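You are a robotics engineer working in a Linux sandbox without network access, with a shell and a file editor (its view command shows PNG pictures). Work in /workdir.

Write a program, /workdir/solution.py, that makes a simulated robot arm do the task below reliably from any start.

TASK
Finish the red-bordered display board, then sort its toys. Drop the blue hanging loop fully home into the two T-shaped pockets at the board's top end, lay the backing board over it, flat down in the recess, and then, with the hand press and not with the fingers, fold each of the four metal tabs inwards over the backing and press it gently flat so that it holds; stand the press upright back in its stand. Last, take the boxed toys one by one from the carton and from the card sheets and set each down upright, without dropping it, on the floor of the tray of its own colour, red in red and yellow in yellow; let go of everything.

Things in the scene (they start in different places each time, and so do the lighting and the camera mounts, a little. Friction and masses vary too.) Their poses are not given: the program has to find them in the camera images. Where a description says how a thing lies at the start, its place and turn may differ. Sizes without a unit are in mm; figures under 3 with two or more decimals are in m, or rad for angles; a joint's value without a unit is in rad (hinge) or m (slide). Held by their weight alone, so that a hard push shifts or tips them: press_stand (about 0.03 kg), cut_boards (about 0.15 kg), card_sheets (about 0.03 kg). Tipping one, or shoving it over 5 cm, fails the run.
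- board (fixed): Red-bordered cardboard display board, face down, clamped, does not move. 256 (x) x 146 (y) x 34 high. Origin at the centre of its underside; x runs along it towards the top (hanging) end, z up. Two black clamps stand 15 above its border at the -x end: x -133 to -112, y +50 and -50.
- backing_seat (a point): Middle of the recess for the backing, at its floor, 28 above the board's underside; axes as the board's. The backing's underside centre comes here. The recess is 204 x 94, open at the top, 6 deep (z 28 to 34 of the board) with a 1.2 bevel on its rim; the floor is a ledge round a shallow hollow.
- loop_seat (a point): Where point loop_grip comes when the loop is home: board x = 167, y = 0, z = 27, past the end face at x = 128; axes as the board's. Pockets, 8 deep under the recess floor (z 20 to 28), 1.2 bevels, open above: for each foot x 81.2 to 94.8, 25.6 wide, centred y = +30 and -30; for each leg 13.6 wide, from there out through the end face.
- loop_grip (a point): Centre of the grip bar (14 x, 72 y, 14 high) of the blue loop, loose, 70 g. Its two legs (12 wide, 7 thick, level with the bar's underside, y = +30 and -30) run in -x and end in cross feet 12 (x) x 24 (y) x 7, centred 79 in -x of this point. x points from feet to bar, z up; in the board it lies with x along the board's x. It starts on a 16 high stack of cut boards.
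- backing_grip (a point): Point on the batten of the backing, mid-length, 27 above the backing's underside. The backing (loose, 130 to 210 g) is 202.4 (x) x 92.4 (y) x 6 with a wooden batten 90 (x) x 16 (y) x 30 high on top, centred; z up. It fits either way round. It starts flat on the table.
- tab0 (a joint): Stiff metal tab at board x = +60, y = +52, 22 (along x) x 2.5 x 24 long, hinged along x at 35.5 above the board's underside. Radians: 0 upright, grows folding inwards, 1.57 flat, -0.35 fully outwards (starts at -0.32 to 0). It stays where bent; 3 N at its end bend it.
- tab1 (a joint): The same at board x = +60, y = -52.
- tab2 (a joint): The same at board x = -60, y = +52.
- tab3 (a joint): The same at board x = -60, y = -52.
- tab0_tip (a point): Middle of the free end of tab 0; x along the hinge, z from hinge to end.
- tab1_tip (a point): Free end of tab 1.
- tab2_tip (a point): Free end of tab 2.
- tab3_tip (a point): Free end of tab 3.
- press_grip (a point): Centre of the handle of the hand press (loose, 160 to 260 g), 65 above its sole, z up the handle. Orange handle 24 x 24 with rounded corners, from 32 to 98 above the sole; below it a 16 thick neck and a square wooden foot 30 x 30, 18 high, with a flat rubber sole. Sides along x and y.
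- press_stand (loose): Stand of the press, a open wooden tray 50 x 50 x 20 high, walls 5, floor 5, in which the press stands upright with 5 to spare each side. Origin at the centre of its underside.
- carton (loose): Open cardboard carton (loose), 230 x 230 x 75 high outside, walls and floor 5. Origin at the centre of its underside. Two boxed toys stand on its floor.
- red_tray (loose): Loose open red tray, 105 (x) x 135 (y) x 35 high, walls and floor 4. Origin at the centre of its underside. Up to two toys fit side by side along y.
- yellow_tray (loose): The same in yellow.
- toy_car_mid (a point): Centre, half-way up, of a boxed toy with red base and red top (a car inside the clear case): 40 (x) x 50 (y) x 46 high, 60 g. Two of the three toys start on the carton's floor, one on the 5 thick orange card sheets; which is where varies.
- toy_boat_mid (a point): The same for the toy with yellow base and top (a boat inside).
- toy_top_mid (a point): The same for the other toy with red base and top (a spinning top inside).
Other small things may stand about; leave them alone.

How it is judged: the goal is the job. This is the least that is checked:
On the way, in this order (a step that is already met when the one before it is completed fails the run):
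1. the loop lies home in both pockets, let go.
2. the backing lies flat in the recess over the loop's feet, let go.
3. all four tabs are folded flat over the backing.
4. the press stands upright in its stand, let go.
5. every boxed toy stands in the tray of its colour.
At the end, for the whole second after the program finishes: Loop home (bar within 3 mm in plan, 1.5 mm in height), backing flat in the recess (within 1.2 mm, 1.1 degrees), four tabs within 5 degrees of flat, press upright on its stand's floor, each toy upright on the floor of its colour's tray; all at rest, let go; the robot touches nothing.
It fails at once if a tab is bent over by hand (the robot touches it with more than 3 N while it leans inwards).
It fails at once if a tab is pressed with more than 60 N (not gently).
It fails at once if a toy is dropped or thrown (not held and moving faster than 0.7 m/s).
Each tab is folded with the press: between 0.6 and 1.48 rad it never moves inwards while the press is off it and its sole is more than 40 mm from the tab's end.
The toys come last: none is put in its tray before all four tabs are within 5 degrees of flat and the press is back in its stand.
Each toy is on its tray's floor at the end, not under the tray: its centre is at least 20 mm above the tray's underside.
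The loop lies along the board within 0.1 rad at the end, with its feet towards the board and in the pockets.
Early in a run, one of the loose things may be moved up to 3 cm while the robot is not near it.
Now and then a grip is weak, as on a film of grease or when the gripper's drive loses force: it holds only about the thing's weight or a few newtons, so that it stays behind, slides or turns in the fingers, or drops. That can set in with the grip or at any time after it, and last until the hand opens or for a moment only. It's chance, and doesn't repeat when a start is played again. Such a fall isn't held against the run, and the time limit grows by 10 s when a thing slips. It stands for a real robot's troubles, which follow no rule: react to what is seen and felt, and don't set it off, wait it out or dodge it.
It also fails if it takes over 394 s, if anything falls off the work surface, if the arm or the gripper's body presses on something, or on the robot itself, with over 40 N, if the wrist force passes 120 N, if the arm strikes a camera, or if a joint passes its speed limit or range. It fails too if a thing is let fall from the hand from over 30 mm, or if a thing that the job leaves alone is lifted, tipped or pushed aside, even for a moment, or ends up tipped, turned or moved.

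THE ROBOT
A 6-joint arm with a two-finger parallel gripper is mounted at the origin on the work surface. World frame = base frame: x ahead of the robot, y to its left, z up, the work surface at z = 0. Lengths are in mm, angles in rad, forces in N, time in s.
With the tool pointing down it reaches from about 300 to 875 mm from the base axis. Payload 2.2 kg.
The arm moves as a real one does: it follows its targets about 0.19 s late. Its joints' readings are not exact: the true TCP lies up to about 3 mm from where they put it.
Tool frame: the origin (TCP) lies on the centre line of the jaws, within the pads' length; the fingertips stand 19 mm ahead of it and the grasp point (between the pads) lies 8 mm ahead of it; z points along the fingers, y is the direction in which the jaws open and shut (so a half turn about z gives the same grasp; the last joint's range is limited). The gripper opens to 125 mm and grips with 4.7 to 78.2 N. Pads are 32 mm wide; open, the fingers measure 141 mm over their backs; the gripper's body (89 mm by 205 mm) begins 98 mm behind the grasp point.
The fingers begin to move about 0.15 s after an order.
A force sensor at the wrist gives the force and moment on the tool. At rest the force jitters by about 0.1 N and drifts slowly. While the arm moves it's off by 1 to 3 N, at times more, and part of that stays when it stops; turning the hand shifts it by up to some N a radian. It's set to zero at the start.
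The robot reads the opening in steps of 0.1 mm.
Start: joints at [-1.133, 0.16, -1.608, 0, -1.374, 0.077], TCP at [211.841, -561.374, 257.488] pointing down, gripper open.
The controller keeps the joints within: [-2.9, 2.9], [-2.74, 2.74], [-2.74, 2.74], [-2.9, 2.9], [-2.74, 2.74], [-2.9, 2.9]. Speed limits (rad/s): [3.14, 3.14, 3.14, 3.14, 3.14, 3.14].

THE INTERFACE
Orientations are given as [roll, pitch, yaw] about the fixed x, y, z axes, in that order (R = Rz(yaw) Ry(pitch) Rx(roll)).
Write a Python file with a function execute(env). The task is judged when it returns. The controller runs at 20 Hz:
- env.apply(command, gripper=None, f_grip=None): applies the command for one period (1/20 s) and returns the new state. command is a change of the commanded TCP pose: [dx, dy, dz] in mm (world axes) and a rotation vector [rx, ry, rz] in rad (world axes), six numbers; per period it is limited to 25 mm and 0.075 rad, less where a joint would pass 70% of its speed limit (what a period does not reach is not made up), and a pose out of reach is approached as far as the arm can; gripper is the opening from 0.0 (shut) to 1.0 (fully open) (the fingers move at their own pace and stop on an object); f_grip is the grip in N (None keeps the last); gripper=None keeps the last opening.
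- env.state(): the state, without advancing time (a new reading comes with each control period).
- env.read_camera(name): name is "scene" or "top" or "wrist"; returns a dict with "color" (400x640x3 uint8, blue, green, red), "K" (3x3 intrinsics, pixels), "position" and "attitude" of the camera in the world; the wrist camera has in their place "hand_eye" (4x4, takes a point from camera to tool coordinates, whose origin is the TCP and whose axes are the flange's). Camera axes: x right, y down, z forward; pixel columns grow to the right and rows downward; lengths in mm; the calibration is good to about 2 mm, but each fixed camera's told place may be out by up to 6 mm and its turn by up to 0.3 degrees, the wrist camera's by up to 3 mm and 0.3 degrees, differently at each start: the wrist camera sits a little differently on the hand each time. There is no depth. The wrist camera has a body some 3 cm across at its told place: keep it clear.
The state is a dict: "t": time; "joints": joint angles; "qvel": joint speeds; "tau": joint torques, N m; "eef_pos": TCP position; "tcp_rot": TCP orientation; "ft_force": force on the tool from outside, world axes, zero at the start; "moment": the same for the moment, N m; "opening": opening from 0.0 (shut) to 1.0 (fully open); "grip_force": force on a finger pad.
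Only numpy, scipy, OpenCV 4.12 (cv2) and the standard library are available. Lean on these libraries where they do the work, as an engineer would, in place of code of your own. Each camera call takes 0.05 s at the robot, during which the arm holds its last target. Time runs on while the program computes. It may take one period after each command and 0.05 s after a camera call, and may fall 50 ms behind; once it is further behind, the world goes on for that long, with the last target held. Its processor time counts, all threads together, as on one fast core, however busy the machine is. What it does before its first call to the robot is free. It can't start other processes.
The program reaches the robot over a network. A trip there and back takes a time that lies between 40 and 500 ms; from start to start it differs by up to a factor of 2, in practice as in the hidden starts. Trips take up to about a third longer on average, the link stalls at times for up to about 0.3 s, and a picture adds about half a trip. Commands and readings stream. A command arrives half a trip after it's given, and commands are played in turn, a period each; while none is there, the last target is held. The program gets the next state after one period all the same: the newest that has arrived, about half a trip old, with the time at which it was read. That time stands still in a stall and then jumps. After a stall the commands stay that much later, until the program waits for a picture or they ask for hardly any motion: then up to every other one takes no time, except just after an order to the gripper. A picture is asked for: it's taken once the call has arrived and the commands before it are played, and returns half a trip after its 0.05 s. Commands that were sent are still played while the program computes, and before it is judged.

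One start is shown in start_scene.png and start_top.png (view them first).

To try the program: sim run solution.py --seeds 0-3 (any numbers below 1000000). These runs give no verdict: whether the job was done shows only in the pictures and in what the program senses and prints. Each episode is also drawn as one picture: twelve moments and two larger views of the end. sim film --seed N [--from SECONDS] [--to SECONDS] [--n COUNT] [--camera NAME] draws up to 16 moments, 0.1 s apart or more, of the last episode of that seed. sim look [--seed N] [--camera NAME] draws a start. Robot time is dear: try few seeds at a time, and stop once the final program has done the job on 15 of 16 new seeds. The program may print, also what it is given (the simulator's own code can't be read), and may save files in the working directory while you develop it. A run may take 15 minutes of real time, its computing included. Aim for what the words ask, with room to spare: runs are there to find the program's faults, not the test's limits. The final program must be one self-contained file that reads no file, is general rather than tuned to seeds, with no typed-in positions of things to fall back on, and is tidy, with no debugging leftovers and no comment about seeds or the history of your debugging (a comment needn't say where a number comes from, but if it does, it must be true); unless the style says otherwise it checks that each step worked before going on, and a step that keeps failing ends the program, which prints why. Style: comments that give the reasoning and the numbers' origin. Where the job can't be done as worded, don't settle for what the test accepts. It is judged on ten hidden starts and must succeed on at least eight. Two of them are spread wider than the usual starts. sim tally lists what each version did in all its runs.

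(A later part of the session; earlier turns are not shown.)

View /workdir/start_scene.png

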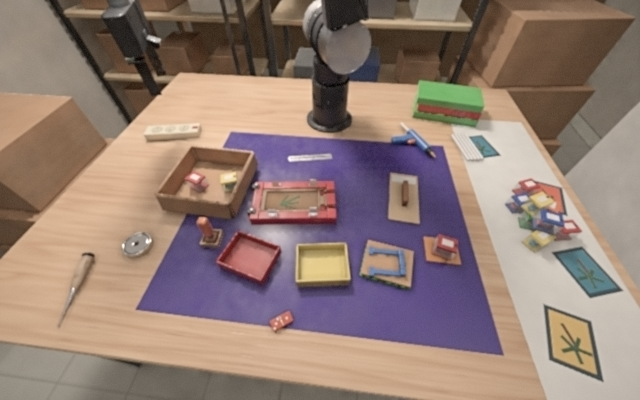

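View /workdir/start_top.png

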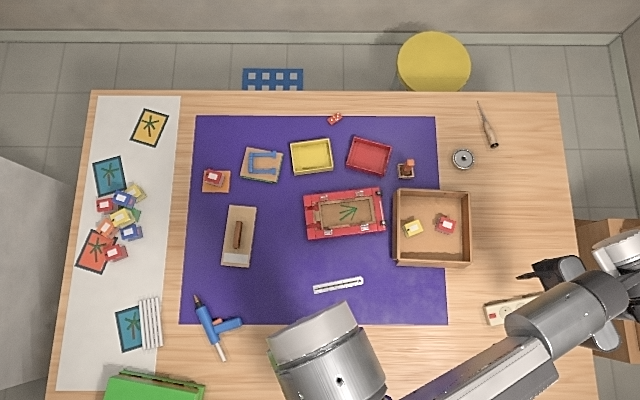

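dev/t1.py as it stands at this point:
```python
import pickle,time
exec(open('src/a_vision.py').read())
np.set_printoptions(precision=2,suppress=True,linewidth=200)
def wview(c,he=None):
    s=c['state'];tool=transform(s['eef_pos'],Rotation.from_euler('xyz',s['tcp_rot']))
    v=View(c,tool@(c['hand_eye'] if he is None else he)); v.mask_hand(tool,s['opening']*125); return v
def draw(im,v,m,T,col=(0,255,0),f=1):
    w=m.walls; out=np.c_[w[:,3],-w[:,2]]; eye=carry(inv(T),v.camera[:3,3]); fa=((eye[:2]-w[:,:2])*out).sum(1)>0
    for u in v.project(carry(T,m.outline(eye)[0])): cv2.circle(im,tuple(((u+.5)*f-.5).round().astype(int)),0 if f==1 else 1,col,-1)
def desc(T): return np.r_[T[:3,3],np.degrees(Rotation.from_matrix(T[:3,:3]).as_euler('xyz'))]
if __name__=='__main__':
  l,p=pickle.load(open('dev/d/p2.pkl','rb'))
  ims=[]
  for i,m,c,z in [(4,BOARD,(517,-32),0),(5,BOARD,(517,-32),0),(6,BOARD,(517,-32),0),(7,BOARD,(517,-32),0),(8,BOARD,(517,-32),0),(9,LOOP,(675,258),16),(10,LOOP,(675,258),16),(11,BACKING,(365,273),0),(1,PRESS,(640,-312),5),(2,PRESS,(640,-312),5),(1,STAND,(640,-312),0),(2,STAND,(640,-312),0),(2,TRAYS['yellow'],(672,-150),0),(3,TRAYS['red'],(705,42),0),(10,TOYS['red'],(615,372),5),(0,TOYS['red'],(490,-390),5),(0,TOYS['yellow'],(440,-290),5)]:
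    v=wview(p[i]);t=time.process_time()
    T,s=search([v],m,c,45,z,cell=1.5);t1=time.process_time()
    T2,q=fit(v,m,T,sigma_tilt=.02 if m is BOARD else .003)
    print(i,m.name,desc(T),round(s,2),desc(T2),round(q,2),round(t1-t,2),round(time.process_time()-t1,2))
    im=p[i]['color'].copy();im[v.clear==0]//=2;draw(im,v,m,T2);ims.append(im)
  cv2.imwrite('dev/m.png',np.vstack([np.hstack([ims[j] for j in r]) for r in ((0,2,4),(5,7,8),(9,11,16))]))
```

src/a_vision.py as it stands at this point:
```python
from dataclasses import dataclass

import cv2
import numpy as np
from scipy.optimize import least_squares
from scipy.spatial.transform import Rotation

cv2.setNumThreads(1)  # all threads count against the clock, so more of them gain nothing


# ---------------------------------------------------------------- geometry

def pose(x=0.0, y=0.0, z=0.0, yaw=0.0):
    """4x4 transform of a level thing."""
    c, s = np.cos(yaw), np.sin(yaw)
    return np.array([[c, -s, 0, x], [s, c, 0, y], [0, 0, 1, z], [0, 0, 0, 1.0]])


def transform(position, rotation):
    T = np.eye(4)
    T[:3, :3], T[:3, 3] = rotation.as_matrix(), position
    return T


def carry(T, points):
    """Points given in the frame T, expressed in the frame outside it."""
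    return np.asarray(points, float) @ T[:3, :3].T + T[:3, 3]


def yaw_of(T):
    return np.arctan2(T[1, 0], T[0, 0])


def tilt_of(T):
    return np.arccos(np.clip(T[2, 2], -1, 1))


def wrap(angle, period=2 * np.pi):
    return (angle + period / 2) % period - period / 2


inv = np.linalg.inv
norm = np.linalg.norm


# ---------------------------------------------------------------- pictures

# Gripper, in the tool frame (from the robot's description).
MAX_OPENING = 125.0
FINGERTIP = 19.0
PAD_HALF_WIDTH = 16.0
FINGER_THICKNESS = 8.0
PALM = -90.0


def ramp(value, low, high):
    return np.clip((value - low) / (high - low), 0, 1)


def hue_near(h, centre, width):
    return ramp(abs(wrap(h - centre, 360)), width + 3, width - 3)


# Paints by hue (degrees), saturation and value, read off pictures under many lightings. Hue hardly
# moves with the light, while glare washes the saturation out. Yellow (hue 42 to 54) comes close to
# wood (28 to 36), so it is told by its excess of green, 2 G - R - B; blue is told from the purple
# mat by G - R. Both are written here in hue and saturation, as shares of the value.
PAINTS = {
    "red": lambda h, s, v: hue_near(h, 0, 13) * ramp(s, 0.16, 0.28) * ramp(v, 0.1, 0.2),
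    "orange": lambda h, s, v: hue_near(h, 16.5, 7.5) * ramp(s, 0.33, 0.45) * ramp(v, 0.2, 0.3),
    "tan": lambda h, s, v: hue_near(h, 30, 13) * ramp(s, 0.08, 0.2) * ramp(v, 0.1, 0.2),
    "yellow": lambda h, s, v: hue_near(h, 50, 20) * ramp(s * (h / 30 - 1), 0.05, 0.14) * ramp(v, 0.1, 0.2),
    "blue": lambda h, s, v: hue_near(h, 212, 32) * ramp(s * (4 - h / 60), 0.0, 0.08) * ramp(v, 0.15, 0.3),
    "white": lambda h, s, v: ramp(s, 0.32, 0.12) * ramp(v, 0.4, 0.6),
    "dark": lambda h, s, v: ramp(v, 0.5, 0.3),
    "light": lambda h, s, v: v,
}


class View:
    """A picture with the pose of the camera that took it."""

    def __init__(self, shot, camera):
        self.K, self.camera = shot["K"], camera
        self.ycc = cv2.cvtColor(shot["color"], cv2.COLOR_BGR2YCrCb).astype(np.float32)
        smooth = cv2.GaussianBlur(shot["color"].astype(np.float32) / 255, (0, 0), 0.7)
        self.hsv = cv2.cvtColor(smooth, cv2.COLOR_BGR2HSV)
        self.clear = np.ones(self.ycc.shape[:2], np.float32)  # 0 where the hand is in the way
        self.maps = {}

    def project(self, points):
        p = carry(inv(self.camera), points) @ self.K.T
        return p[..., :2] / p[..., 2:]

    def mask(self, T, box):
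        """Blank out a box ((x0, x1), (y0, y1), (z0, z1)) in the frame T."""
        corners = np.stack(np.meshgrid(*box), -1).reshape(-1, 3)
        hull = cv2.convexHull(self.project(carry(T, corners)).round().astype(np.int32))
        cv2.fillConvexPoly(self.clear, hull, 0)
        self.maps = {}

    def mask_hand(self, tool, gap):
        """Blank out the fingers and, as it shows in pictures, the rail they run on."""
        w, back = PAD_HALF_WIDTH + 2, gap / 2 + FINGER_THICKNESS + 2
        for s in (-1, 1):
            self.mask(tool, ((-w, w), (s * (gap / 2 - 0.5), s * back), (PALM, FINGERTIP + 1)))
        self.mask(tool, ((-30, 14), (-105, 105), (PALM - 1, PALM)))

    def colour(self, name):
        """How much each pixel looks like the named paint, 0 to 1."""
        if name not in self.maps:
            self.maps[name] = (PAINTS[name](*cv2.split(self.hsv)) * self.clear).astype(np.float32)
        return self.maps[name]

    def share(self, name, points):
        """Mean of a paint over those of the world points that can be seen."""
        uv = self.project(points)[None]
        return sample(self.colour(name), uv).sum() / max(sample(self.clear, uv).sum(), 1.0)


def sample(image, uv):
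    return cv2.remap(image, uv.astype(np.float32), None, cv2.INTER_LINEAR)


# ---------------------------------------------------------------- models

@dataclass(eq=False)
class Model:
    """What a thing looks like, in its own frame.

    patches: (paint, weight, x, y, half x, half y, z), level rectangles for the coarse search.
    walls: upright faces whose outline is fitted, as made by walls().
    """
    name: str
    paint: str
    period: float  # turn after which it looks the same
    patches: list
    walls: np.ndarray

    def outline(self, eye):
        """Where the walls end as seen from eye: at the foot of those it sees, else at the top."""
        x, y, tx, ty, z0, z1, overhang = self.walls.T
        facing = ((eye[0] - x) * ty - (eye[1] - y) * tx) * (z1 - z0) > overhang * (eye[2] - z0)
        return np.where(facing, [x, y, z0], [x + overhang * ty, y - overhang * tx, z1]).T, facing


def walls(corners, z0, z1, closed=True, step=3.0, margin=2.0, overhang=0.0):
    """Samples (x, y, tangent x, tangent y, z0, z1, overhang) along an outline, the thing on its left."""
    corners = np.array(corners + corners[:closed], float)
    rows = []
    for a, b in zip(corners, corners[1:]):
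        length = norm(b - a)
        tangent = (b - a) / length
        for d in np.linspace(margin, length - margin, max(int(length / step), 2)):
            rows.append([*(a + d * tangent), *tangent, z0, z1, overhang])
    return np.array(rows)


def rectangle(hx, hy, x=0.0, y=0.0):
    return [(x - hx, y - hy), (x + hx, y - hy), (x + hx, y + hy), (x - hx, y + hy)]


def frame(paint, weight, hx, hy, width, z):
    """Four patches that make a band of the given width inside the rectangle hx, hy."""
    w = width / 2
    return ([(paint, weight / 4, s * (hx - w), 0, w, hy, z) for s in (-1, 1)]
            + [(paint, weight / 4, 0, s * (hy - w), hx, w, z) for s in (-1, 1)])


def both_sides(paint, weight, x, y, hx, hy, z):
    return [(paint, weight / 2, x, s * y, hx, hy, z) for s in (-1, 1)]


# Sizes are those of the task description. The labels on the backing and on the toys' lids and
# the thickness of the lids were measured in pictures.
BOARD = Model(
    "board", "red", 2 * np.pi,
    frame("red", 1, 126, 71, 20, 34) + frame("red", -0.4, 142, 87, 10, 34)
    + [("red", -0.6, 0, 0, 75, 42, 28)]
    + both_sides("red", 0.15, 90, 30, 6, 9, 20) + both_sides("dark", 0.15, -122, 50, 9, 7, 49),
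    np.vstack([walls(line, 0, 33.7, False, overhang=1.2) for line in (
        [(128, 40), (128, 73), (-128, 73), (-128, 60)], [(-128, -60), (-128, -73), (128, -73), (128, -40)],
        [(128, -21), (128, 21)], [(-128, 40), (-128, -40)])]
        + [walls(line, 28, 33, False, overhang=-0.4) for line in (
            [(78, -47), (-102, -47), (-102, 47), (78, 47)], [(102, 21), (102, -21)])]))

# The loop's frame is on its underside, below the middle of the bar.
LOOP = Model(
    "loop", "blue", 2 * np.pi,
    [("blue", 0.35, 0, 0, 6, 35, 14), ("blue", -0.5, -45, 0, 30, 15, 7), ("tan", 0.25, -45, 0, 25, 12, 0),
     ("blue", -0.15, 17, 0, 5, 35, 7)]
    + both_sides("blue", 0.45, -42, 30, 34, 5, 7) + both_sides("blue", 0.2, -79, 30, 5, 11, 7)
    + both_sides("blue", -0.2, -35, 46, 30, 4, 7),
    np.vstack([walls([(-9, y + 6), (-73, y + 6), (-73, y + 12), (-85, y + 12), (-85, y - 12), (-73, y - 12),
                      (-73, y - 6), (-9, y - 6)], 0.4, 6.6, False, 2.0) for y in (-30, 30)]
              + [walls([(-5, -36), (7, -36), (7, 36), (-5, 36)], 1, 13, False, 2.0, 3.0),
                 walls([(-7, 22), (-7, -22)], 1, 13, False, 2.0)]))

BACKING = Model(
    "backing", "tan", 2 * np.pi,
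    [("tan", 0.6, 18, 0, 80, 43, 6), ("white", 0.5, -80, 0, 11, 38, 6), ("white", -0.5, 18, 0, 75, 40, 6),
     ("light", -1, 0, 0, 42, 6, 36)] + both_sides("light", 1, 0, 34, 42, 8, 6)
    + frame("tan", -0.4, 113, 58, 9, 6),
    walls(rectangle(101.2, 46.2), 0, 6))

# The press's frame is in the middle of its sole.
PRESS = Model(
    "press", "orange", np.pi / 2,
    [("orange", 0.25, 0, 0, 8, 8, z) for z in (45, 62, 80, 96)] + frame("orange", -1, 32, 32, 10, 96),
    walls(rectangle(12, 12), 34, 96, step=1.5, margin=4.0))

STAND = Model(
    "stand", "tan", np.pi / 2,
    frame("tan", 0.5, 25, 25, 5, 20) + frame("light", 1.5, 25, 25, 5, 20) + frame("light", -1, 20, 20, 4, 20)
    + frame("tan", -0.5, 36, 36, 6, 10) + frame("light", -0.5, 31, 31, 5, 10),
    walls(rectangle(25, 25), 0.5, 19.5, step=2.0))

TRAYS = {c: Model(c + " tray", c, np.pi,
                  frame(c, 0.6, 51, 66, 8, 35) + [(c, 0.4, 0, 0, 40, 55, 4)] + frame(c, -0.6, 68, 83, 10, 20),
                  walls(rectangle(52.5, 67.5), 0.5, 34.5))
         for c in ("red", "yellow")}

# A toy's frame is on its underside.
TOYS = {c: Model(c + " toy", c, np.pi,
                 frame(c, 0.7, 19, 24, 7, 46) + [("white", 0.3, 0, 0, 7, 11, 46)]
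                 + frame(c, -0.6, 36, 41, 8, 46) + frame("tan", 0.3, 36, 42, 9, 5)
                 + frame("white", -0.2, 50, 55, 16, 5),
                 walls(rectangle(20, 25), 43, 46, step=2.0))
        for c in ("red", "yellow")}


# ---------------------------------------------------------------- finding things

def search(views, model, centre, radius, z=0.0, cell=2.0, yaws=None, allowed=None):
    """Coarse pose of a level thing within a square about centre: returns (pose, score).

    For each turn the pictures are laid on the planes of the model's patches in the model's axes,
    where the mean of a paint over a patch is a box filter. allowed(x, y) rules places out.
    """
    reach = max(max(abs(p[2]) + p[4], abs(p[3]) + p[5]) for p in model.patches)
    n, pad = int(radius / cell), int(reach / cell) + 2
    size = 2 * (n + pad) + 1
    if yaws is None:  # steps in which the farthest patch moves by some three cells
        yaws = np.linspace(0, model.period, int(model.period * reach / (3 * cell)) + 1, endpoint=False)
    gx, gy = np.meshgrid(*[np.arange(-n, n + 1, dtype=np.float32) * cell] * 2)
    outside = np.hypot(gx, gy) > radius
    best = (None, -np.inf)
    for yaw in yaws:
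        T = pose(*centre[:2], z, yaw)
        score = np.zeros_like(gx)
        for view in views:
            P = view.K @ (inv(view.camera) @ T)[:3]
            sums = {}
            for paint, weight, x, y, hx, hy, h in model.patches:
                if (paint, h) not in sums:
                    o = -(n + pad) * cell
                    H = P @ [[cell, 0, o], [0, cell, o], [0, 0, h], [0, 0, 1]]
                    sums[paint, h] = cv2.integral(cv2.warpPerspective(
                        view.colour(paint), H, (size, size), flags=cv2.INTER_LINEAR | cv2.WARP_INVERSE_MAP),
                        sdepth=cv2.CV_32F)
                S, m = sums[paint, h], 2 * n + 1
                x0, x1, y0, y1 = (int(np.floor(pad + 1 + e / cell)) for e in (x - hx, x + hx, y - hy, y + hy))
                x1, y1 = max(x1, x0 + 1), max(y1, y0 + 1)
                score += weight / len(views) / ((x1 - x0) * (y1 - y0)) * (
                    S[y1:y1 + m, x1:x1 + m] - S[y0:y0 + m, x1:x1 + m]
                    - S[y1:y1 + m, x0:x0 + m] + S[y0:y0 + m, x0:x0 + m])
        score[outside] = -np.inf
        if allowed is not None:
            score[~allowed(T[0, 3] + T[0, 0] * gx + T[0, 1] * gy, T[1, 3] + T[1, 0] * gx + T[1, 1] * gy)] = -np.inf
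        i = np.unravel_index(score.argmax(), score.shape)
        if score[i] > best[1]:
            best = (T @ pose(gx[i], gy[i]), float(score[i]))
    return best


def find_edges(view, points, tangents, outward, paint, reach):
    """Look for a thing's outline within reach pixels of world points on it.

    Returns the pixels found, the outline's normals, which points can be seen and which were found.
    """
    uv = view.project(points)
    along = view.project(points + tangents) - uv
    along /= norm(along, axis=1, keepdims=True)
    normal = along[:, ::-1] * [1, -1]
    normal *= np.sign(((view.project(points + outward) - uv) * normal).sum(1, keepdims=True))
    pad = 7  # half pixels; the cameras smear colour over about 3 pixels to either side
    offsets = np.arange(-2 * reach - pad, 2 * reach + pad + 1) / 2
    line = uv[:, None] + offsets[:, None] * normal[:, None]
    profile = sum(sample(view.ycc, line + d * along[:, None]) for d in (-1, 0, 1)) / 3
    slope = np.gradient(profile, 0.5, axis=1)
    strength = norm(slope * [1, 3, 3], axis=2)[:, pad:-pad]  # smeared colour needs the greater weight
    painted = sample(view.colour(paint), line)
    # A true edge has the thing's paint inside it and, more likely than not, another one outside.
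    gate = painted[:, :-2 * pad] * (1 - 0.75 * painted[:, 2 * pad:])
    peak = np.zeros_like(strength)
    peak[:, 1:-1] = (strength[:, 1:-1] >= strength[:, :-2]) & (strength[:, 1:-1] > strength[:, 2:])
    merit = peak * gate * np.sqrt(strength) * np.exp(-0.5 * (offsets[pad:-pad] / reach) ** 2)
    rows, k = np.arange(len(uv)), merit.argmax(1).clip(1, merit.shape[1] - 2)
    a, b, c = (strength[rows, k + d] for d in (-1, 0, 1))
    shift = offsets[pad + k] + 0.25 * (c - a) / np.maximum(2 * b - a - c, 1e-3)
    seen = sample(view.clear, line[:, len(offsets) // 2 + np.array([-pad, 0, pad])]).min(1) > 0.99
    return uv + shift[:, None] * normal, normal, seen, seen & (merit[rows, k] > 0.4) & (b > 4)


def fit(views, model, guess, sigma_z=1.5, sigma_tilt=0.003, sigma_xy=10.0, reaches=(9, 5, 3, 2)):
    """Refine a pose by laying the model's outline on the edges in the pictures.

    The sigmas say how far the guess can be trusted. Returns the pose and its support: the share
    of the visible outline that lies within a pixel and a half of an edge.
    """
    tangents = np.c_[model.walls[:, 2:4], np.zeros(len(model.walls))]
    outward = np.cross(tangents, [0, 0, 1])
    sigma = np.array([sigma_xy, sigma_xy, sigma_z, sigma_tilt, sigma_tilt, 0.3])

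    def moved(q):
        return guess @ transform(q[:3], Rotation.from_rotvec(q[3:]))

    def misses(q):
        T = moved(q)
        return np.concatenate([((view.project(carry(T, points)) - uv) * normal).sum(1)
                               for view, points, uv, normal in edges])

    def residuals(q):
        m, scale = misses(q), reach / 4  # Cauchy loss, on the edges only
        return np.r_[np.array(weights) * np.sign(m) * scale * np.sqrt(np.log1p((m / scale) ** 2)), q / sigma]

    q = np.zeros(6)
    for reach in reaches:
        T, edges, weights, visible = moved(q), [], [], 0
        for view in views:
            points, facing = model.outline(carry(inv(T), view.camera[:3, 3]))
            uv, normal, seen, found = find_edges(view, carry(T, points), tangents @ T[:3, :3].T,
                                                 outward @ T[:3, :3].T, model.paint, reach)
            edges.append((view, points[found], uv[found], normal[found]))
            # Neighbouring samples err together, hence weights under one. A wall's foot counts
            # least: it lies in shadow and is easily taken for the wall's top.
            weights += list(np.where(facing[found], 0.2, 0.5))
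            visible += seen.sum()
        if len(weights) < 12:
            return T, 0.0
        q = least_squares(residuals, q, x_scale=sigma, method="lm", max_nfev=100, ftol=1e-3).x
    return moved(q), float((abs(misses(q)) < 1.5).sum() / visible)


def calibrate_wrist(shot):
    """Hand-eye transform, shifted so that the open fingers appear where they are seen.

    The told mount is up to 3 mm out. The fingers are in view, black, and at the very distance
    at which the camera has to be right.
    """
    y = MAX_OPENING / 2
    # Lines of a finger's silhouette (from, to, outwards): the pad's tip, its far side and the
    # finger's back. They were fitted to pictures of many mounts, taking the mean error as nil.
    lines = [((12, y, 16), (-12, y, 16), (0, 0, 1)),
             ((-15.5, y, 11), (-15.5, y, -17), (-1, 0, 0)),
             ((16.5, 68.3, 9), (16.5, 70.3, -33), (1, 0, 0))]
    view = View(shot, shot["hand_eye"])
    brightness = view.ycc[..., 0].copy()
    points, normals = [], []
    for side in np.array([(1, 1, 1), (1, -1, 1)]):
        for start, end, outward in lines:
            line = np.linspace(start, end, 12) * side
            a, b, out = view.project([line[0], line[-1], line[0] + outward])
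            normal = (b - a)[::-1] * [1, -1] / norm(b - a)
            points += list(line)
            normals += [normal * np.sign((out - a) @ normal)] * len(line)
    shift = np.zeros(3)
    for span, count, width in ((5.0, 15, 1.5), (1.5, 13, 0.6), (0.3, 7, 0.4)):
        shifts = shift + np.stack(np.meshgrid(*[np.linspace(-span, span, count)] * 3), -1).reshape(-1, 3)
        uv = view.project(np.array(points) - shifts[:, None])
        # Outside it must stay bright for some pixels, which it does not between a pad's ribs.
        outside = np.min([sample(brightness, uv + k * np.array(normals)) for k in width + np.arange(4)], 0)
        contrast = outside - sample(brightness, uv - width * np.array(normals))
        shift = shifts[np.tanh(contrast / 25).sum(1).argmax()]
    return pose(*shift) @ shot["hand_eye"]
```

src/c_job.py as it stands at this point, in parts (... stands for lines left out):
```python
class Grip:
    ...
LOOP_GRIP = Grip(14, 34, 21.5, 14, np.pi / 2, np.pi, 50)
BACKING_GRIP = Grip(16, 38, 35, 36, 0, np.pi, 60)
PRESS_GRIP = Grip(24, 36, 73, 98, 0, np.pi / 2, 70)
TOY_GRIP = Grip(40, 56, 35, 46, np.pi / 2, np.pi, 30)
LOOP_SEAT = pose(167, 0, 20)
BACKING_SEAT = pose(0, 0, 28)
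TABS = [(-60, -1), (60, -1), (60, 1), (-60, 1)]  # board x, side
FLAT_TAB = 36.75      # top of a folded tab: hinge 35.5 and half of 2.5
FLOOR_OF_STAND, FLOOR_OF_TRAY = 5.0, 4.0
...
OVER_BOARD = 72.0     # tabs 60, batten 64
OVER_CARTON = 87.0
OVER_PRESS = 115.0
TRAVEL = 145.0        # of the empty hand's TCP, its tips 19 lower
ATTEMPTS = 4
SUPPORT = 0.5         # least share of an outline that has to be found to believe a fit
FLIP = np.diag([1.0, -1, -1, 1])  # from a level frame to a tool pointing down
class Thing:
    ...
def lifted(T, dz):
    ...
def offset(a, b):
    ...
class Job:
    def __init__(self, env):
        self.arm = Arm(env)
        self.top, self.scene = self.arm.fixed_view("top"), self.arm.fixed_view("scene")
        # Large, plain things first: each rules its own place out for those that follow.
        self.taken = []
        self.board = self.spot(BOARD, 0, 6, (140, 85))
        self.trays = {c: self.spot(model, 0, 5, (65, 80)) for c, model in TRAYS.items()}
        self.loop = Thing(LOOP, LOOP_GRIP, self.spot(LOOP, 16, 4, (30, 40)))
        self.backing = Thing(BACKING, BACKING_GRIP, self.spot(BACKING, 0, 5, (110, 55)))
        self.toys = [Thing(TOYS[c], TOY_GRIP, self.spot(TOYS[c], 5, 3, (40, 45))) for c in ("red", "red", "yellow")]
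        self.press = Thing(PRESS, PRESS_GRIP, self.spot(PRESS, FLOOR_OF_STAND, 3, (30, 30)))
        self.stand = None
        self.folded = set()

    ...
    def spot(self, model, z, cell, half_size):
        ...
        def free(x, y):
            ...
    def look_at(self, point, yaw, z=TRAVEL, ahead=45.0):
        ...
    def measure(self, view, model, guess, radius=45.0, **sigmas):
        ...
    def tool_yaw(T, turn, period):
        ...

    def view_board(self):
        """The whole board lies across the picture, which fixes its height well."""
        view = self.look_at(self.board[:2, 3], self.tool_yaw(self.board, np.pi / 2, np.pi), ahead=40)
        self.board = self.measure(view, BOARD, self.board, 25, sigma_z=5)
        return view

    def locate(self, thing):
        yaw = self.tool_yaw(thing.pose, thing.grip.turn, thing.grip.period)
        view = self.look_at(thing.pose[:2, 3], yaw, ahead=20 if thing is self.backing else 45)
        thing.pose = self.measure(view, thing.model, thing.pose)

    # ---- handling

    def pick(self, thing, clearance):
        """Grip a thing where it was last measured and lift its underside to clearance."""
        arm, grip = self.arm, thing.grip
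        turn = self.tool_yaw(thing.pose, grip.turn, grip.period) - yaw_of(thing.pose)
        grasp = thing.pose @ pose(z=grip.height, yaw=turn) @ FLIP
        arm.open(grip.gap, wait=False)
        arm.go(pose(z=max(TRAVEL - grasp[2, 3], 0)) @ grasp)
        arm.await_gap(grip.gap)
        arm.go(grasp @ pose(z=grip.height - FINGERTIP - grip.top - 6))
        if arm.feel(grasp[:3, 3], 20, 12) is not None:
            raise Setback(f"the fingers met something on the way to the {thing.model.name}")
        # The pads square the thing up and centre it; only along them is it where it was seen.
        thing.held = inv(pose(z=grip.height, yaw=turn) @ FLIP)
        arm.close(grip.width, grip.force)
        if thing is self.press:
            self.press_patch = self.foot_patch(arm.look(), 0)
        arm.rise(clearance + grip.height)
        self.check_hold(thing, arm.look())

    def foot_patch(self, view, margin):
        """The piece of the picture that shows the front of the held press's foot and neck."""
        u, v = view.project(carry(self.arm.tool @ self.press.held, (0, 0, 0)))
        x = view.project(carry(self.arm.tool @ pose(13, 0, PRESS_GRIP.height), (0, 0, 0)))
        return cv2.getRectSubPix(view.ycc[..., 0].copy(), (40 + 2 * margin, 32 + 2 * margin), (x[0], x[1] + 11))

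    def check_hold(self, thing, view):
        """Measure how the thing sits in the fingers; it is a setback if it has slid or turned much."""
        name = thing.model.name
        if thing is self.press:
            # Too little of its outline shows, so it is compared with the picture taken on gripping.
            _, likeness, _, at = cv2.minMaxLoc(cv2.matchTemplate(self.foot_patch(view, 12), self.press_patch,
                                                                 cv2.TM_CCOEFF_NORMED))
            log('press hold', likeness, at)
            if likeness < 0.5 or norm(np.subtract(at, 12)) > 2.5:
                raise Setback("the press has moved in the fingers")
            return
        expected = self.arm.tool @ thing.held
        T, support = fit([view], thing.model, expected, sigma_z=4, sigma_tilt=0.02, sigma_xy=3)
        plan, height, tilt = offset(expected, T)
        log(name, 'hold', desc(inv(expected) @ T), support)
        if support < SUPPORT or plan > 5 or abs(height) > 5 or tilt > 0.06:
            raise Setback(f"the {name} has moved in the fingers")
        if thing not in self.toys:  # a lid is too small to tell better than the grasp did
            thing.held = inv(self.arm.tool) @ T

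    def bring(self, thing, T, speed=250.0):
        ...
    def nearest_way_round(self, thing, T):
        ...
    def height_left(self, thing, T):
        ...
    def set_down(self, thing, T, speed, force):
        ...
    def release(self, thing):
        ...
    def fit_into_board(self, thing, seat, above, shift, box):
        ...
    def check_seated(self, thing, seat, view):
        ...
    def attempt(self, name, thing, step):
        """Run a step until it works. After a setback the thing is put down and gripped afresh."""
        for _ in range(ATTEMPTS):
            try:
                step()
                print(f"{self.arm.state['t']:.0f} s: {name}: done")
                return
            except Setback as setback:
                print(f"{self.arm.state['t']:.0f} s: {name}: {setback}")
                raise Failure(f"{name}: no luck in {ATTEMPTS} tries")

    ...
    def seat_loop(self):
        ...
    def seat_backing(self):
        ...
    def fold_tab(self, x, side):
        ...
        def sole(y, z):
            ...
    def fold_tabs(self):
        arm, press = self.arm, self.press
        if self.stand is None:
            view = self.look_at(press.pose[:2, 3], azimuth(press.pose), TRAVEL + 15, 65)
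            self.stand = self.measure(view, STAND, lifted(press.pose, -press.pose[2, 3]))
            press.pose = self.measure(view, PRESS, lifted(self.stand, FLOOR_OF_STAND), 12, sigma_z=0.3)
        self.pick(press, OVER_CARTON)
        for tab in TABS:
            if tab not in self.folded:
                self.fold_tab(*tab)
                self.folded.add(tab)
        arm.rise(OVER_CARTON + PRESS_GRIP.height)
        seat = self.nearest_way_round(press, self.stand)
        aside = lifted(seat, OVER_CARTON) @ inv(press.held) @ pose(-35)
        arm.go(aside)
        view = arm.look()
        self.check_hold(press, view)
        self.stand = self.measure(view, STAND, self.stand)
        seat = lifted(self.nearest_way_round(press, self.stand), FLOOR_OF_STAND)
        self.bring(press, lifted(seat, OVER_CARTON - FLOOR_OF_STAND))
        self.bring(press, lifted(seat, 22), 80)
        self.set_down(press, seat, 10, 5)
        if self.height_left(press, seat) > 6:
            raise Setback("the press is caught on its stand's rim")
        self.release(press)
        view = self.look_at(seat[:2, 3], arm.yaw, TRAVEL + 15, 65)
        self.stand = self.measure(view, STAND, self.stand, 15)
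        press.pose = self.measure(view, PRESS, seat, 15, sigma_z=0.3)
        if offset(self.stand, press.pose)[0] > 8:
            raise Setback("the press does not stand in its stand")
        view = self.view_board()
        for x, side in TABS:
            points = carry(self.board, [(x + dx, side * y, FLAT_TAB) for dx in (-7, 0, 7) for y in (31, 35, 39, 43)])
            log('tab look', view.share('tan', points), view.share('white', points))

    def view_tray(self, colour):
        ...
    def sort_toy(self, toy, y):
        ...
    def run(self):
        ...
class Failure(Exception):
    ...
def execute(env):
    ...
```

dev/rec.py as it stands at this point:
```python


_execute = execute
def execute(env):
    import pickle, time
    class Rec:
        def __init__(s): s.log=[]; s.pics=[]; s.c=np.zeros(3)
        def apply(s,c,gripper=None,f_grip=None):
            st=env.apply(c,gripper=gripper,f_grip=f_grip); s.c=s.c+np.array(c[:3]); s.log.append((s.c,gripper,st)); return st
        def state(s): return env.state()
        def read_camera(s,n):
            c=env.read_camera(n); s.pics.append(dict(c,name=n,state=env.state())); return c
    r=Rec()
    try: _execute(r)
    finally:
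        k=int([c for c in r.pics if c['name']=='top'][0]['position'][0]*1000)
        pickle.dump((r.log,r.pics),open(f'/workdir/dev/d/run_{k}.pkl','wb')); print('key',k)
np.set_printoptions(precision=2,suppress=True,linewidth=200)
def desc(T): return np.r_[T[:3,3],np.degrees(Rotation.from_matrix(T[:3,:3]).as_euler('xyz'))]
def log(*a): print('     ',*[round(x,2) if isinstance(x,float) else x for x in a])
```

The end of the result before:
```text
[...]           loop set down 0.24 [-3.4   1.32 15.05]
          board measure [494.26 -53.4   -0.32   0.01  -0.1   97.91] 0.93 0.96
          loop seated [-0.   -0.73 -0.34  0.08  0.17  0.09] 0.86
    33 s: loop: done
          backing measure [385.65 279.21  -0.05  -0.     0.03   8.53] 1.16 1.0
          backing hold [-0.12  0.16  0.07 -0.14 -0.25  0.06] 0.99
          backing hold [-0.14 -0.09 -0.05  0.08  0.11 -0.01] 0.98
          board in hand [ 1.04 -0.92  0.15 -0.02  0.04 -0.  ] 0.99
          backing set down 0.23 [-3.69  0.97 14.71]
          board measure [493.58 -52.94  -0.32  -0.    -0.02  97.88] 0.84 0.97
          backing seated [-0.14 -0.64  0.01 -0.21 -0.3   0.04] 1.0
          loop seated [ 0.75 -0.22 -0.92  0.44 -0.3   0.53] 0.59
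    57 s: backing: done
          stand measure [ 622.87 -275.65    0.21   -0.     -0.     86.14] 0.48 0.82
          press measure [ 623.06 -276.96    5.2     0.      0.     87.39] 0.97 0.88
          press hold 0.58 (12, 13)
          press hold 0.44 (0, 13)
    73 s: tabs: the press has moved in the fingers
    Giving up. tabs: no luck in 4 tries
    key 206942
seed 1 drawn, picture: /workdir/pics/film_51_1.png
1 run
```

```bash
cd /workdir; python3 - <<'E'
import pickle,cv2,numpy as np
l,p=pickle.load(open('dev/d/run_206942.pkl','rb'))
def cr(i,x,y,w,h,f): return cv2.resize(p[i]['color'][y:y+h,x:x+w],None,fx=f,fy=f,interpolation=cv2.INTER_CUBIC)
cv2.imwrite('dev/m.png',np.hstack([cr(-4,240,70,140,190,3)]+[cr(i,220,150,140,190,3) for i in (-3,-2,-1)]))
E
```

View /workdir/dev/m.png

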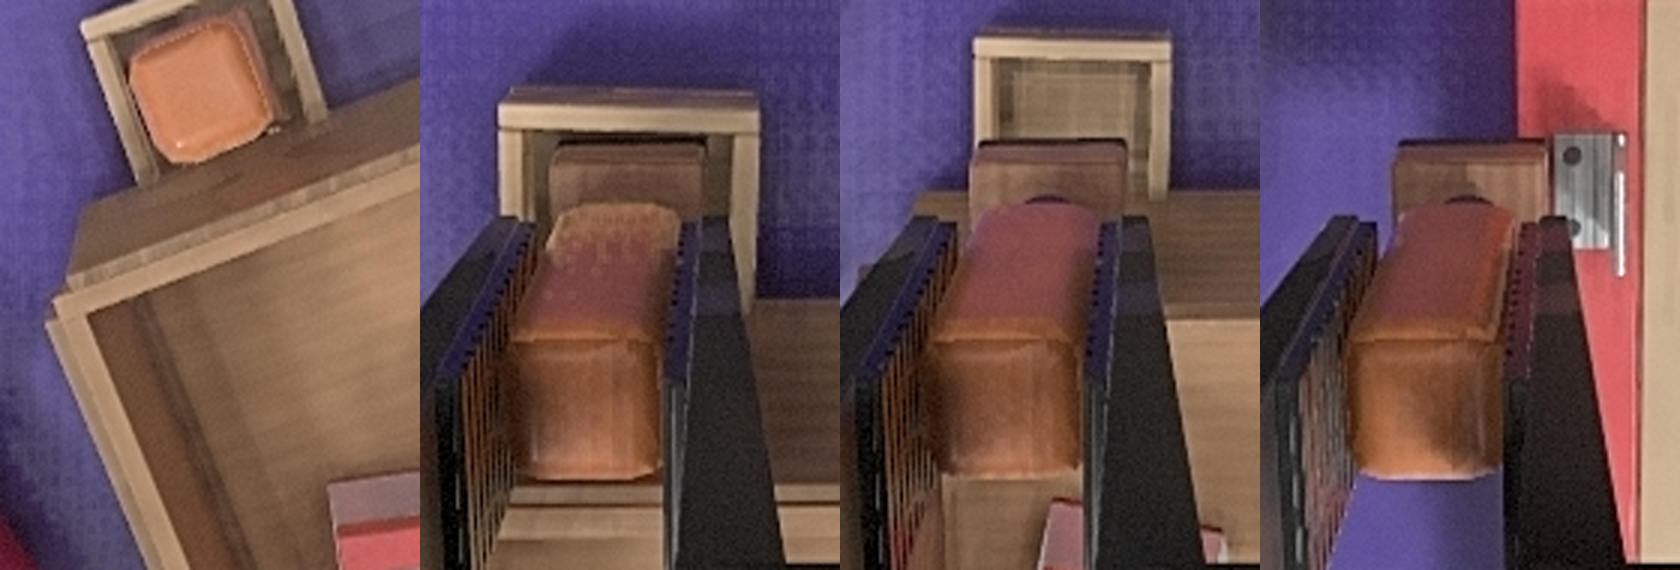

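```bash
cd /workdir; python3 - <<'E'
s=open('src/a_vision.py').read()
s=s.replace('''STAND = Model(''','''# Between the fingers only the front of its foot, down to the black sole, and the far side of its
# handle show. Both mirror what is around them, hence the wide range of hues.
HELD_PRESS = Model(
    "press", "warm", np.pi / 2, [],
    np.vstack([walls([(15, -15), (15, 15)], 3, 18, False, 1.5, 3.0),
               walls([(-11.5, 12), (-11.5, -12)], 34, 96.5, False, 1.0, 5.0)]))

STAND = Model(''')
s=s.replace('''    "tan": lambda''','''    "warm": lambda h, s, v: hue_near(h, 5, 38) * ramp(s, 0.05, 0.15) * ramp(v, 0.08, 0.16),
    "tan": lambda''')
open('src/a_vision.py','w').write(s)
s=open('src/c_job.py').read()
a=s.index("    def foot_patch");b=s.index("    def check_hold");s=s[:a]+s[b:]
a=s.index("        if thing is self.press:\n            # Too");b=s.index("        expected = self.arm.tool @ thing.held");s=s[:a]+s[b:]
s=s.replace('''        if thing is self.press:
            self.press_patch = self.foot_patch(arm.look(), 0)
''','')
s=s.replace("T, support = fit([view], thing.model, expected, sigma_z=4","model = HELD_PRESS if thing is self.press else thing.model\n        T, support = fit([view], model, expected, sigma_z=4")
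s=s.replace('''        if thing not in self.toys:  # a lid is too small to tell better than the grasp did''','''        if thing in (self.loop, self.backing):  # the others show too little to improve on the grasp''')
s=s.replace("thing.held = inv(pose(z=grip.height, yaw=turn) @ FLIP)","thing.held = inv(pose(z=grip.height, yaw=0 if thing is self.press else turn) @ FLIP)")
open('src/c_job.py','w').write(s)
E
cat > dev/t9.py <<'E'
__name__='x'
exec(open('dev/t2.py').read().split("if 1:")[0])
for k,ii in (('206942',(-3,-2,-1)),('224448',(12,13,14,15,16))):
  l,p=pickle.load(open(f'dev/d/run_{k}.pkl','rb'));he=calibrate_wrist(p[0])
  for i in ii:
    v=wview(p[i],he);E0=v.camera@inv(he)@inv(pose(z=73)@np.diag([1.,-1,-1,1]))
    for dz in (0,8,20):
      E=E0@pose(z=dz);T,q=fit([v],HELD_PRESS,E,sigma_z=4,sigma_tilt=.02,sigma_xy=3);print(dz,desc(inv(E)@T),round(q,2),end=' ')
    print()
E
python3 dev/t9.py
```

```text
0 [ 1.24  0.    0.24  0.   -0.28  0.08] 1.0 8 [ 0.54 -0.02 -0.55 -0.02  0.13 -3.18] 1.0 20 [ 2.61  0.07 -1.23  0.    0.08  1.63] 0.93 
0 [ 0.04  0.   -0.52  0.01  0.21  0.74] 1.0 8 [ 0.14 -0.01  0.67 -0.01 -0.27 -2.5 ] 0.6 20 [-0.11 -0.   -0.16  0.01  0.07  2.5 ] 0.55 
0 [ 0.01 -0.   -0.54 -0.    0.22  0.09] 0.95 8 [ 0.56  0.01 -0.24  0.    0.01  1.22] 0.48 20 [ 2.98  0.07 -1.27  0.    0.05  1.31] 0.47 
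0 [ 0.7  -0.01 -1.95  0.01  0.71 -0.04] 0.95 8 [ 0.72  0.04  0.08  0.   -0.13  1.71] 0.45 20 [ 2.51  0.02 -1.31  0.    0.11  0.8 ] 0.57 
0 [ 0.89  0.02 -1.85  0.    0.64  1.51] 0.86 8 [ 1.34  0.   -0.58 -0.    0.02 -0.33] 0.45 20 [ 0.46  0.   -0.21 -0.    0.01  0.01] 0.0 
0 [ 0.81  0.01 -1.83  0.    0.64  0.27] 1.0 8 [ 0.26  0.    0.37  0.   -0.17  1.32] 0.07 20 [-0.98  0.01  0.28 -0.    0.04 -0.68] 0.48 
0 [ 0.66  0.   -1.91  0.    0.7   0.26] 1.0 8 [ 1.36 -0.01 -0.39 -0.   -0.05  0.21] 0.52 20 [-0.79  0.05  0.85 -0.02 -0.17 -3.23] 0.86 
0 [ 0.66  0.   -1.92  0.    0.7   0.35] 1.0 8 [ 0.25 -0.04  0.52 -0.02 -0.22 -8.92] 0.74 20 [-0.29 -0.03  0.02  0.    0.03  4.25] 0.77
```

```bash
cd /workdir; cat > dev/t9.py <<'E'
__name__='x'
exec(open('dev/t2.py').read().split("if 1:")[0])
for k,ii in (('206942',(-3,-2,-1)),('224448',(12,13,14,15,16))):
  l,p=pickle.load(open(f'dev/d/run_{k}.pkl','rb'));he=calibrate_wrist(p[0])
  for i in ii:
    v=wview(p[i],he);tool=v.camera@inv(he)
    uv=v.project(carry(tool,(15,0,70)))
    print(np.median(cv2.getRectSubPix(v.ycc[...,0].copy(),(31,35),tuple(uv)),1).astype(int))
E
python3 dev/t9.py
```

```text
[ 65  78  78  79  77  80  98 131 157 158 153 152 159 160 127  56  38  24  22  49  76  76  72  76  79  75  85  90  86  80  79  78  74  72  73]
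[119 117 115 115 115 116 115 113 112 111 114 116 114 115 118 124 122  67  37  55  84  90  87  87  88  82  95 102  94  92  91  87  82  81  85]
[ 54  54  56  56  57  55  55  54  54  55  55  55  54  55  53  52  52  43  38  53  70  74  72  77  88  86 100 114 112 112 110 102  83  80  84]
[163 167 165 165 169 173 172 172 171 171 171 174 177 180 182 156  87  77 125 150 139 131 128 129 123 126 128 126 117 115 118 124 128 127 123]
[ 85  84  84  85  85  86  86  85  85  84  83  84  85  86  88  88  79  74 115 143 131 122 119 122 119 126 128 126 116 115 118 124 127 128 123]
[171 171 170 170 170 170 168 166 162 154 157 160 163 168 172 147  80  67 115 144 134 127 125 127 123 130 132 131 120 118 123 128 132 131 127]
[135 135 135 135 145 155 163 179 176 177 175 170 169 199 216 181  93  64 116 147 136 127 124 127 125 131 134 132 122 120 124 129 133 132 128]
[183 183 180 182 214 218 213 213 214 213 215 215 214 220 231 205 105  64 116 147 136 127 125 128 126 131 135 132 122 121 124 130 134 134 128]
```

```bash
cd /workdir; python3 - <<'E'
s=open('src/a_vision.py').read()
a=s.index("# Between the fingers only");b=s.index("STAND = Model(");s=s[:a]+s[b:]
a=s.index('    "warm"');b=s.index('    "tan": lambda');s=s[:a]+s[b:]
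s=s.replace('''def calibrate_wrist''','''def sole_line(view, press):
    """How many pixels from its expected place the held press's black sole shows, or None.

    Between the fingers this line is the one sure mark on the press: its handle mirrors what is
    around it. A slide of 10 mm or a turn of 2 degrees moves it by 4 pixels.
    """
    strip = cv2.getRectSubPix(view.ycc[..., 0].copy(), (31, 21), tuple(view.project(carry(press, (15, 0, 2)))))
    rows = np.log(np.median(strip, axis=1) + 10)
    step = rows[2:] - rows[:-2]
    # Of the steps from dark to light, the one nearest the handle: the others are background.
    peaks = [i for i in range(1, len(step) - 1) if step[i] > 0.5 * step.max() and step[i] == step[i - 1:i + 2].max()]
    return peaks[-1] - 9 if peaks and step.max() > 0.25 else None


def calibrate_wrist''')
open('src/a_vision.py','w').write(s)
s=open('src/c_job.py').read()
s=s.replace('''        arm.rise(clearance + grip.height)
''','''        if thing is self.press:
            self.sole_mark = sole_line(arm.look(), arm.tool @ thing.held)
        arm.rise(thing.pose[2, 3] + grip.height + 10)
        arm.rise(clearance + grip.height)
''').replace("        arm.rise(thing.pose[2, 3] + grip.height + 10)\n","")
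s=s.replace('''        model = HELD_PRESS if thing is self.press else thing.model
        T, support = fit([view], model,''','''        if thing is self.press:
            mark = sole_line(view, expected)
            log('sole', mark, self.sole_mark)
            if mark is None or abs(mark - (self.sole_mark or 0)) > 2:
                raise Setback("the press has moved in the fingers")
            return
        T, support = fit([view], thing.model,''')
s=s.replace('''                raise Failure(f"{name}: no luck in {ATTEMPTS} tries")
''','''                self.empty_hand(thing)
        raise Failure(f"{name}: no luck in {ATTEMPTS} tries")

    def empty_hand(self, thing):
        """After a setback: put the thing back if it is still held, and get clear."""
        arm = self.arm
        try:
            if arm.width is not None:
                # It may hang up to its own height lower than it did.
                arm.rise(TRAVEL)
                self.bring(thing, lifted(thing.pose, arm.position[2] - thing.grip.height - thing.pose[2, 3]), 150)
                self.bring(thing, lifted(thing.pose, thing.grip.height), 80)
                self.set_down(thing, thing.pose, 12, 6)
        except Dropped:
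            pass
        if thing.held is not None:
            thing.pose, thing.held = arm.tool @ thing.held, None
        thing.lost = True
        arm.open(thing.grip.gap, wait=False)
        arm.wait(1.0)
        arm.rise(TRAVEL)
''')
s=s.replace('''    def locate(self, thing):
''','''    def locate(self, thing):
        if thing.lost:
            view = self.look_at(thing.pose[:2, 3], azimuth(thing.pose), 240, 10)
            thing.pose, score = max((search([view], thing.model, thing.pose[:2, 3], 120, z, 3.0) for z in (0, 17, 34)),
                                    key=lambda found: found[1])
            log('lost', desc(thing.pose), score)
            thing.lost = False
''')
s=s.replace('''        self.pick(press, OVER_CARTON)''','''        if press.lost:
            self.locate(press)
        self.pick(press, OVER_CARTON)''')
s=s.replace("        self.stand = None\n","        self.stand = None\n        self.sole_mark = None\n")
open('src/c_job.py','w').write(s)
E
cat > dev/go.sh <<'E'
cd /workdir; cat src/a_vision.py src/b_arm.py src/c_job.py dev/rec.py > dev/run.py; sim run dev/run.py --seeds $1 > dev/out_$1.txt 2>&1
E
time sh dev/go.sh 1-2; grep -v spot dev/out_1-2.txt
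```

```text
seed 1: ran (112.8 s, 2.88 s of it while the program computed)
  peaks (forces smoothed over 0.04 s; joint_speed as a share of its limit): {'wrist_N': 19.49, 'joint_speed': 0.5}
  printed:
          board measure [493.8  -52.86  -0.22   0.01  -0.02  97.91] 1.05 0.96
          loop measure [619.03 256.21  15.45  -0.01   0.    89.97] 1.23 0.86
          loop hold [ 0.08  0.05  0.86  0.57 -0.31 -0.23] 0.93
          loop hold [ 0.08 -0.1   0.76 -0.31  0.1   0.21] 0.84
          board in hand [-1.6  -0.9  -0.01  0.02  0.    0.08] 0.92
          loop set down 0.32 [-3.36  1.68 13.86]
          board measure [494.27 -53.38  -0.3    0.02  -0.08  97.93] 0.93 0.98
          loop seated [-0.13 -0.71 -0.15  0.19  0.06  0.18] 0.84
    33 s: loop: done
          backing measure [385.65 279.22  -0.02  -0.     0.03   8.53] 1.16 1.0
          backing hold [-0.12  0.17 -0.01 -0.14 -0.26  0.07] 0.99
          backing hold [-0.21 -0.09 -0.04  0.09  0.11 -0.  ] 0.98
          board in hand [ 1.05 -0.9   0.15 -0.02  0.04 -0.02] 0.99
          backing set down 0.19 [-3.53  1.15 14.17]
          board measure [493.6  -52.93  -0.33  -0.    -0.02  97.9 ] 0.84 0.97
          backing seated [-0.07 -0.68  0.09 -0.13 -0.14  0.09] 1.0
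          loop seated [ 0.16 -0.66 -0.11  0.24 -0.14  0.26] 0.55
    57 s: backing: done
          stand measure [ 622.9  -275.63    0.16    0.     -0.     -3.87] 0.48 0.82
          press measure [ 623.13 -276.94    5.16    0.      0.     87.53] 0.97 0.88
          sole 3 2
          sole 3 2
          tab -60 -1 0.08 [-4.07  0.38  9.73]
          sole 7 2
    84 s: tabs: the press has moved in the fingers
          press set down 69.09 [-0.27  0.7   6.07]
          lost [ 594.55 -222.26    0.      0.      0.     45.  ] 0.78
          press measure [ 581.02 -215.74    0.01   -0.     -0.     75.23] 0.92 0.33
    98 s: tabs: the press is not where it was thought to be
          lost [ 590.31 -213.78    0.      0.      0.     45.  ] 0.89
          press measure [ 589.15 -215.64    0.01    0.      0.     75.86] 0.94 0.34
    104 s: tabs: the press is not where it was thought to be
          lost [ 590.31 -213.78    0.      0.      0.     30.  ] 0.9
          press measure [ 586.58 -218.01   -0.01    0.     -0.     76.09] 0.96 0.3
    110 s: tabs: the press is not where it was thought to be
    Giving up. tabs: no luck in 4 tries
    key 206942
seed 2: ran (282.2 s, 4.14 s of it while the program computed)
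  peaks (forces smoothed over 0.04 s; joint_speed as a share of its limit): {'wrist_N': 43.44, 'joint_speed': 0.59}
  printed:
          board measure [488.57  32.1   -2.04   0.03   0.    82.99] 0.95 0.97
          loop measure [652.05 279.36  14.95  -0.    -0.02  51.98] 1.25 0.88
          loop hold [-0.15  0.27  0.54  0.47 -0.65 -0.37] 0.98
          loop hold [ 0.06  0.12 -0.34 -0.24  0.35  0.25] 0.77
          board in hand [-0.48 -0.4   0.05  0.   -0.   -0.04] 0.88
          loop set down 0.1 [-3.24 -0.01 14.84]
          board measure [488.93  31.68  -1.96   0.03  -0.05  83.01] 0.93 0.97
          loop seated [ 0.9  -0.6  -0.85  0.08 -0.23  0.02] 0.9
    34 s: loop: done
          backing measure [334.87 253.7   -1.36  -0.01   0.     2.14] 1.2 1.0
          backing hold [-0.06 -0.1  -0.3   0.02  0.16 -0.05] 0.98
          backing hold [ 0.13 -0.03 -0.59  0.05 -0.32 -0.02] 0.98
          board in hand [-0.69 -0.52  0.02  0.01 -0.01 -0.01] 0.98
          backing set down -0.13 [-3.36  1.18 14.39]
          board measure [488.6   32.21  -1.94   0.03   0.    83.02] 0.85 0.9
          backing seated [-0.49 -0.89 -0.01  0.47 -0.35  0.03] 1.0
          loop seated [ 1.01 -1.02 -0.75  0.07 -0.03 -0.31] 0.57
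    58 s: backing: done
          stand measure [ 608.04 -375.34   -0.08    0.      0.     73.47] 0.74 1.0
          press measure [ 608.06 -375.68    4.91    0.     -0.    -15.58] 0.87 0.92
          sole 2 2
          sole 2 2
          tab -60 -1 1.35 [-3.56  0.89  9.45]
          sole 2 2
          tab 60 -1 1.37 [-3.94  0.59 10.45]
          sole 2 2
          tab 60 1 1.17 [ 0.36 -0.33 10.24]
          sole 2 2
          tab -60 1 1.11 [ 0.26  0.14 10.46]
          sole 2 2
          stand measure [ 607.85 -375.35   -0.46    0.      0.     73.49] 0.71 1.0
          press set down 0.21 [-1.1   1.24  7.73]
          stand measure [ 608.01 -375.77   -0.47    0.      0.     72.08] 0.69 1.0
          press measure [ 607.66 -376.37    4.54   -0.     -0.     70.78] 0.88 0.92
          board measure [488.7   32.23  -2.2    0.01   0.    82.98] 0.85 0.82
          tab look 0.0 1.0
          tab look 0.0 1.0
          tab look 0.0 1.0
          tab look 0.0 0.99653405
    130 s: tabs: done
          red tray measure [649.96 -72.29  -1.11   0.     0.01 172.97] 0.98 1.0
          yellow tray measure [688.35  79.68  -0.67  -0.01  -0.     4.72] 0.98 1.0
          red toy measure [ 424.47 -228.86    4.29    0.      0.      6.45] 1.28 0.98
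    146 s: red toy: the fingers have closed on nothing
          lost [ 424.63 -231.79   17.      0.      0.      9.  ] 1.28
          red toy measure [ 422.44 -231.5    17.07    0.     -0.      6.39] 1.28 0.62
          red toy hold [-0.03 -2.41 -2.57  0.18  0.   -0.73] 0.47
    161 s: red toy: the red toy has moved in the fingers
          red toy set down 0.11 [-0.41  0.78  7.49]
          lost [ 422.45 -228.88    0.      0.      0.      9.  ] 1.27
          red toy measure [ 423.09 -227.8    -0.01    0.     -0.      6.34] 1.29 1.0
          red toy hold [ 0.01  1.05  1.49 -0.05  0.02 -0.7 ] 0.95
          red toy set down -2.5 None
          red tray measure [649.9  -72.34  -1.33   0.     0.01 172.91] 0.95 1.0
          red toy measure [ 646.11 -102.93    2.65    0.     -0.    172.92] 0.58 1.0
    195 s: red toy: done
          red toy measure [500.08 425.99   4.99   0.    -0.    28.77] 1.19 0.99
          red toy hold [-0.    0.55  0.99 -0.19 -0.    0.32] 1.0
          red toy set down 1.37 [-0.43  0.7   5.3 ]
          red tray measure [649.96 -72.33  -1.41  -0.     0.01 173.02] 0.92 1.0
          red toy measure [654.81 -34.39   2.44   0.    -0.   173.48] 0.57 0.72
    220 s: red toy: done
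          yellow toy measure [ 405.47 -349.36    4.24   -0.      0.      4.13] 1.29 1.0
          yellow toy hold [ 0.    0.09  0.23  0.   -0.   -0.03] 0.66
          yellow toy set down 0.22 [-1.37  0.34  7.88]
          yellow tray measure [688.33  79.69  -0.78  -0.01  -0.     4.63] 0.96 1.0
          yellow toy measure [688.76  80.64   0.86  -0.     0.     4.66] 0.39 1.0
    246 s: yellow toy: the yellow toy is not where it was thought to be
          lost [659.27 109.91   0.     0.     0.     0.  ] 0.53
          yellow toy measure [655.8  111.21   0.01  -0.    -0.     4.62] 0.51 0.51
    257 s: yellow toy: the fingers met something on the way to the yellow toy
          lost [666.59  43.06  17.     0.     0.     9.  ] 0.55
          yellow toy measure [660.68  39.08  17.01   0.    -0.     4.69] 0.51 0.51
    271 s: yellow toy: the fingers met something on the way to the yellow toy
          lost [660.68 108.08  17.     0.     0.     0.  ] 0.54
          yellow toy measure [658.47 111.58  17.01  -0.    -0.     4.67] 0.51 0.49
    279 s: yellow toy: the yellow toy is not where it was thought to be
    Giving up. yellow toy: no luck in 4 tries
    key 218371
seed 1 drawn, picture: /workdir/pics/film_53_1.png
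seed 2 drawn, picture: /workdir/pics/film_53_2.png
2 run

real	6m5.846s
user	0m0.042s
sys	0m0.008s
```

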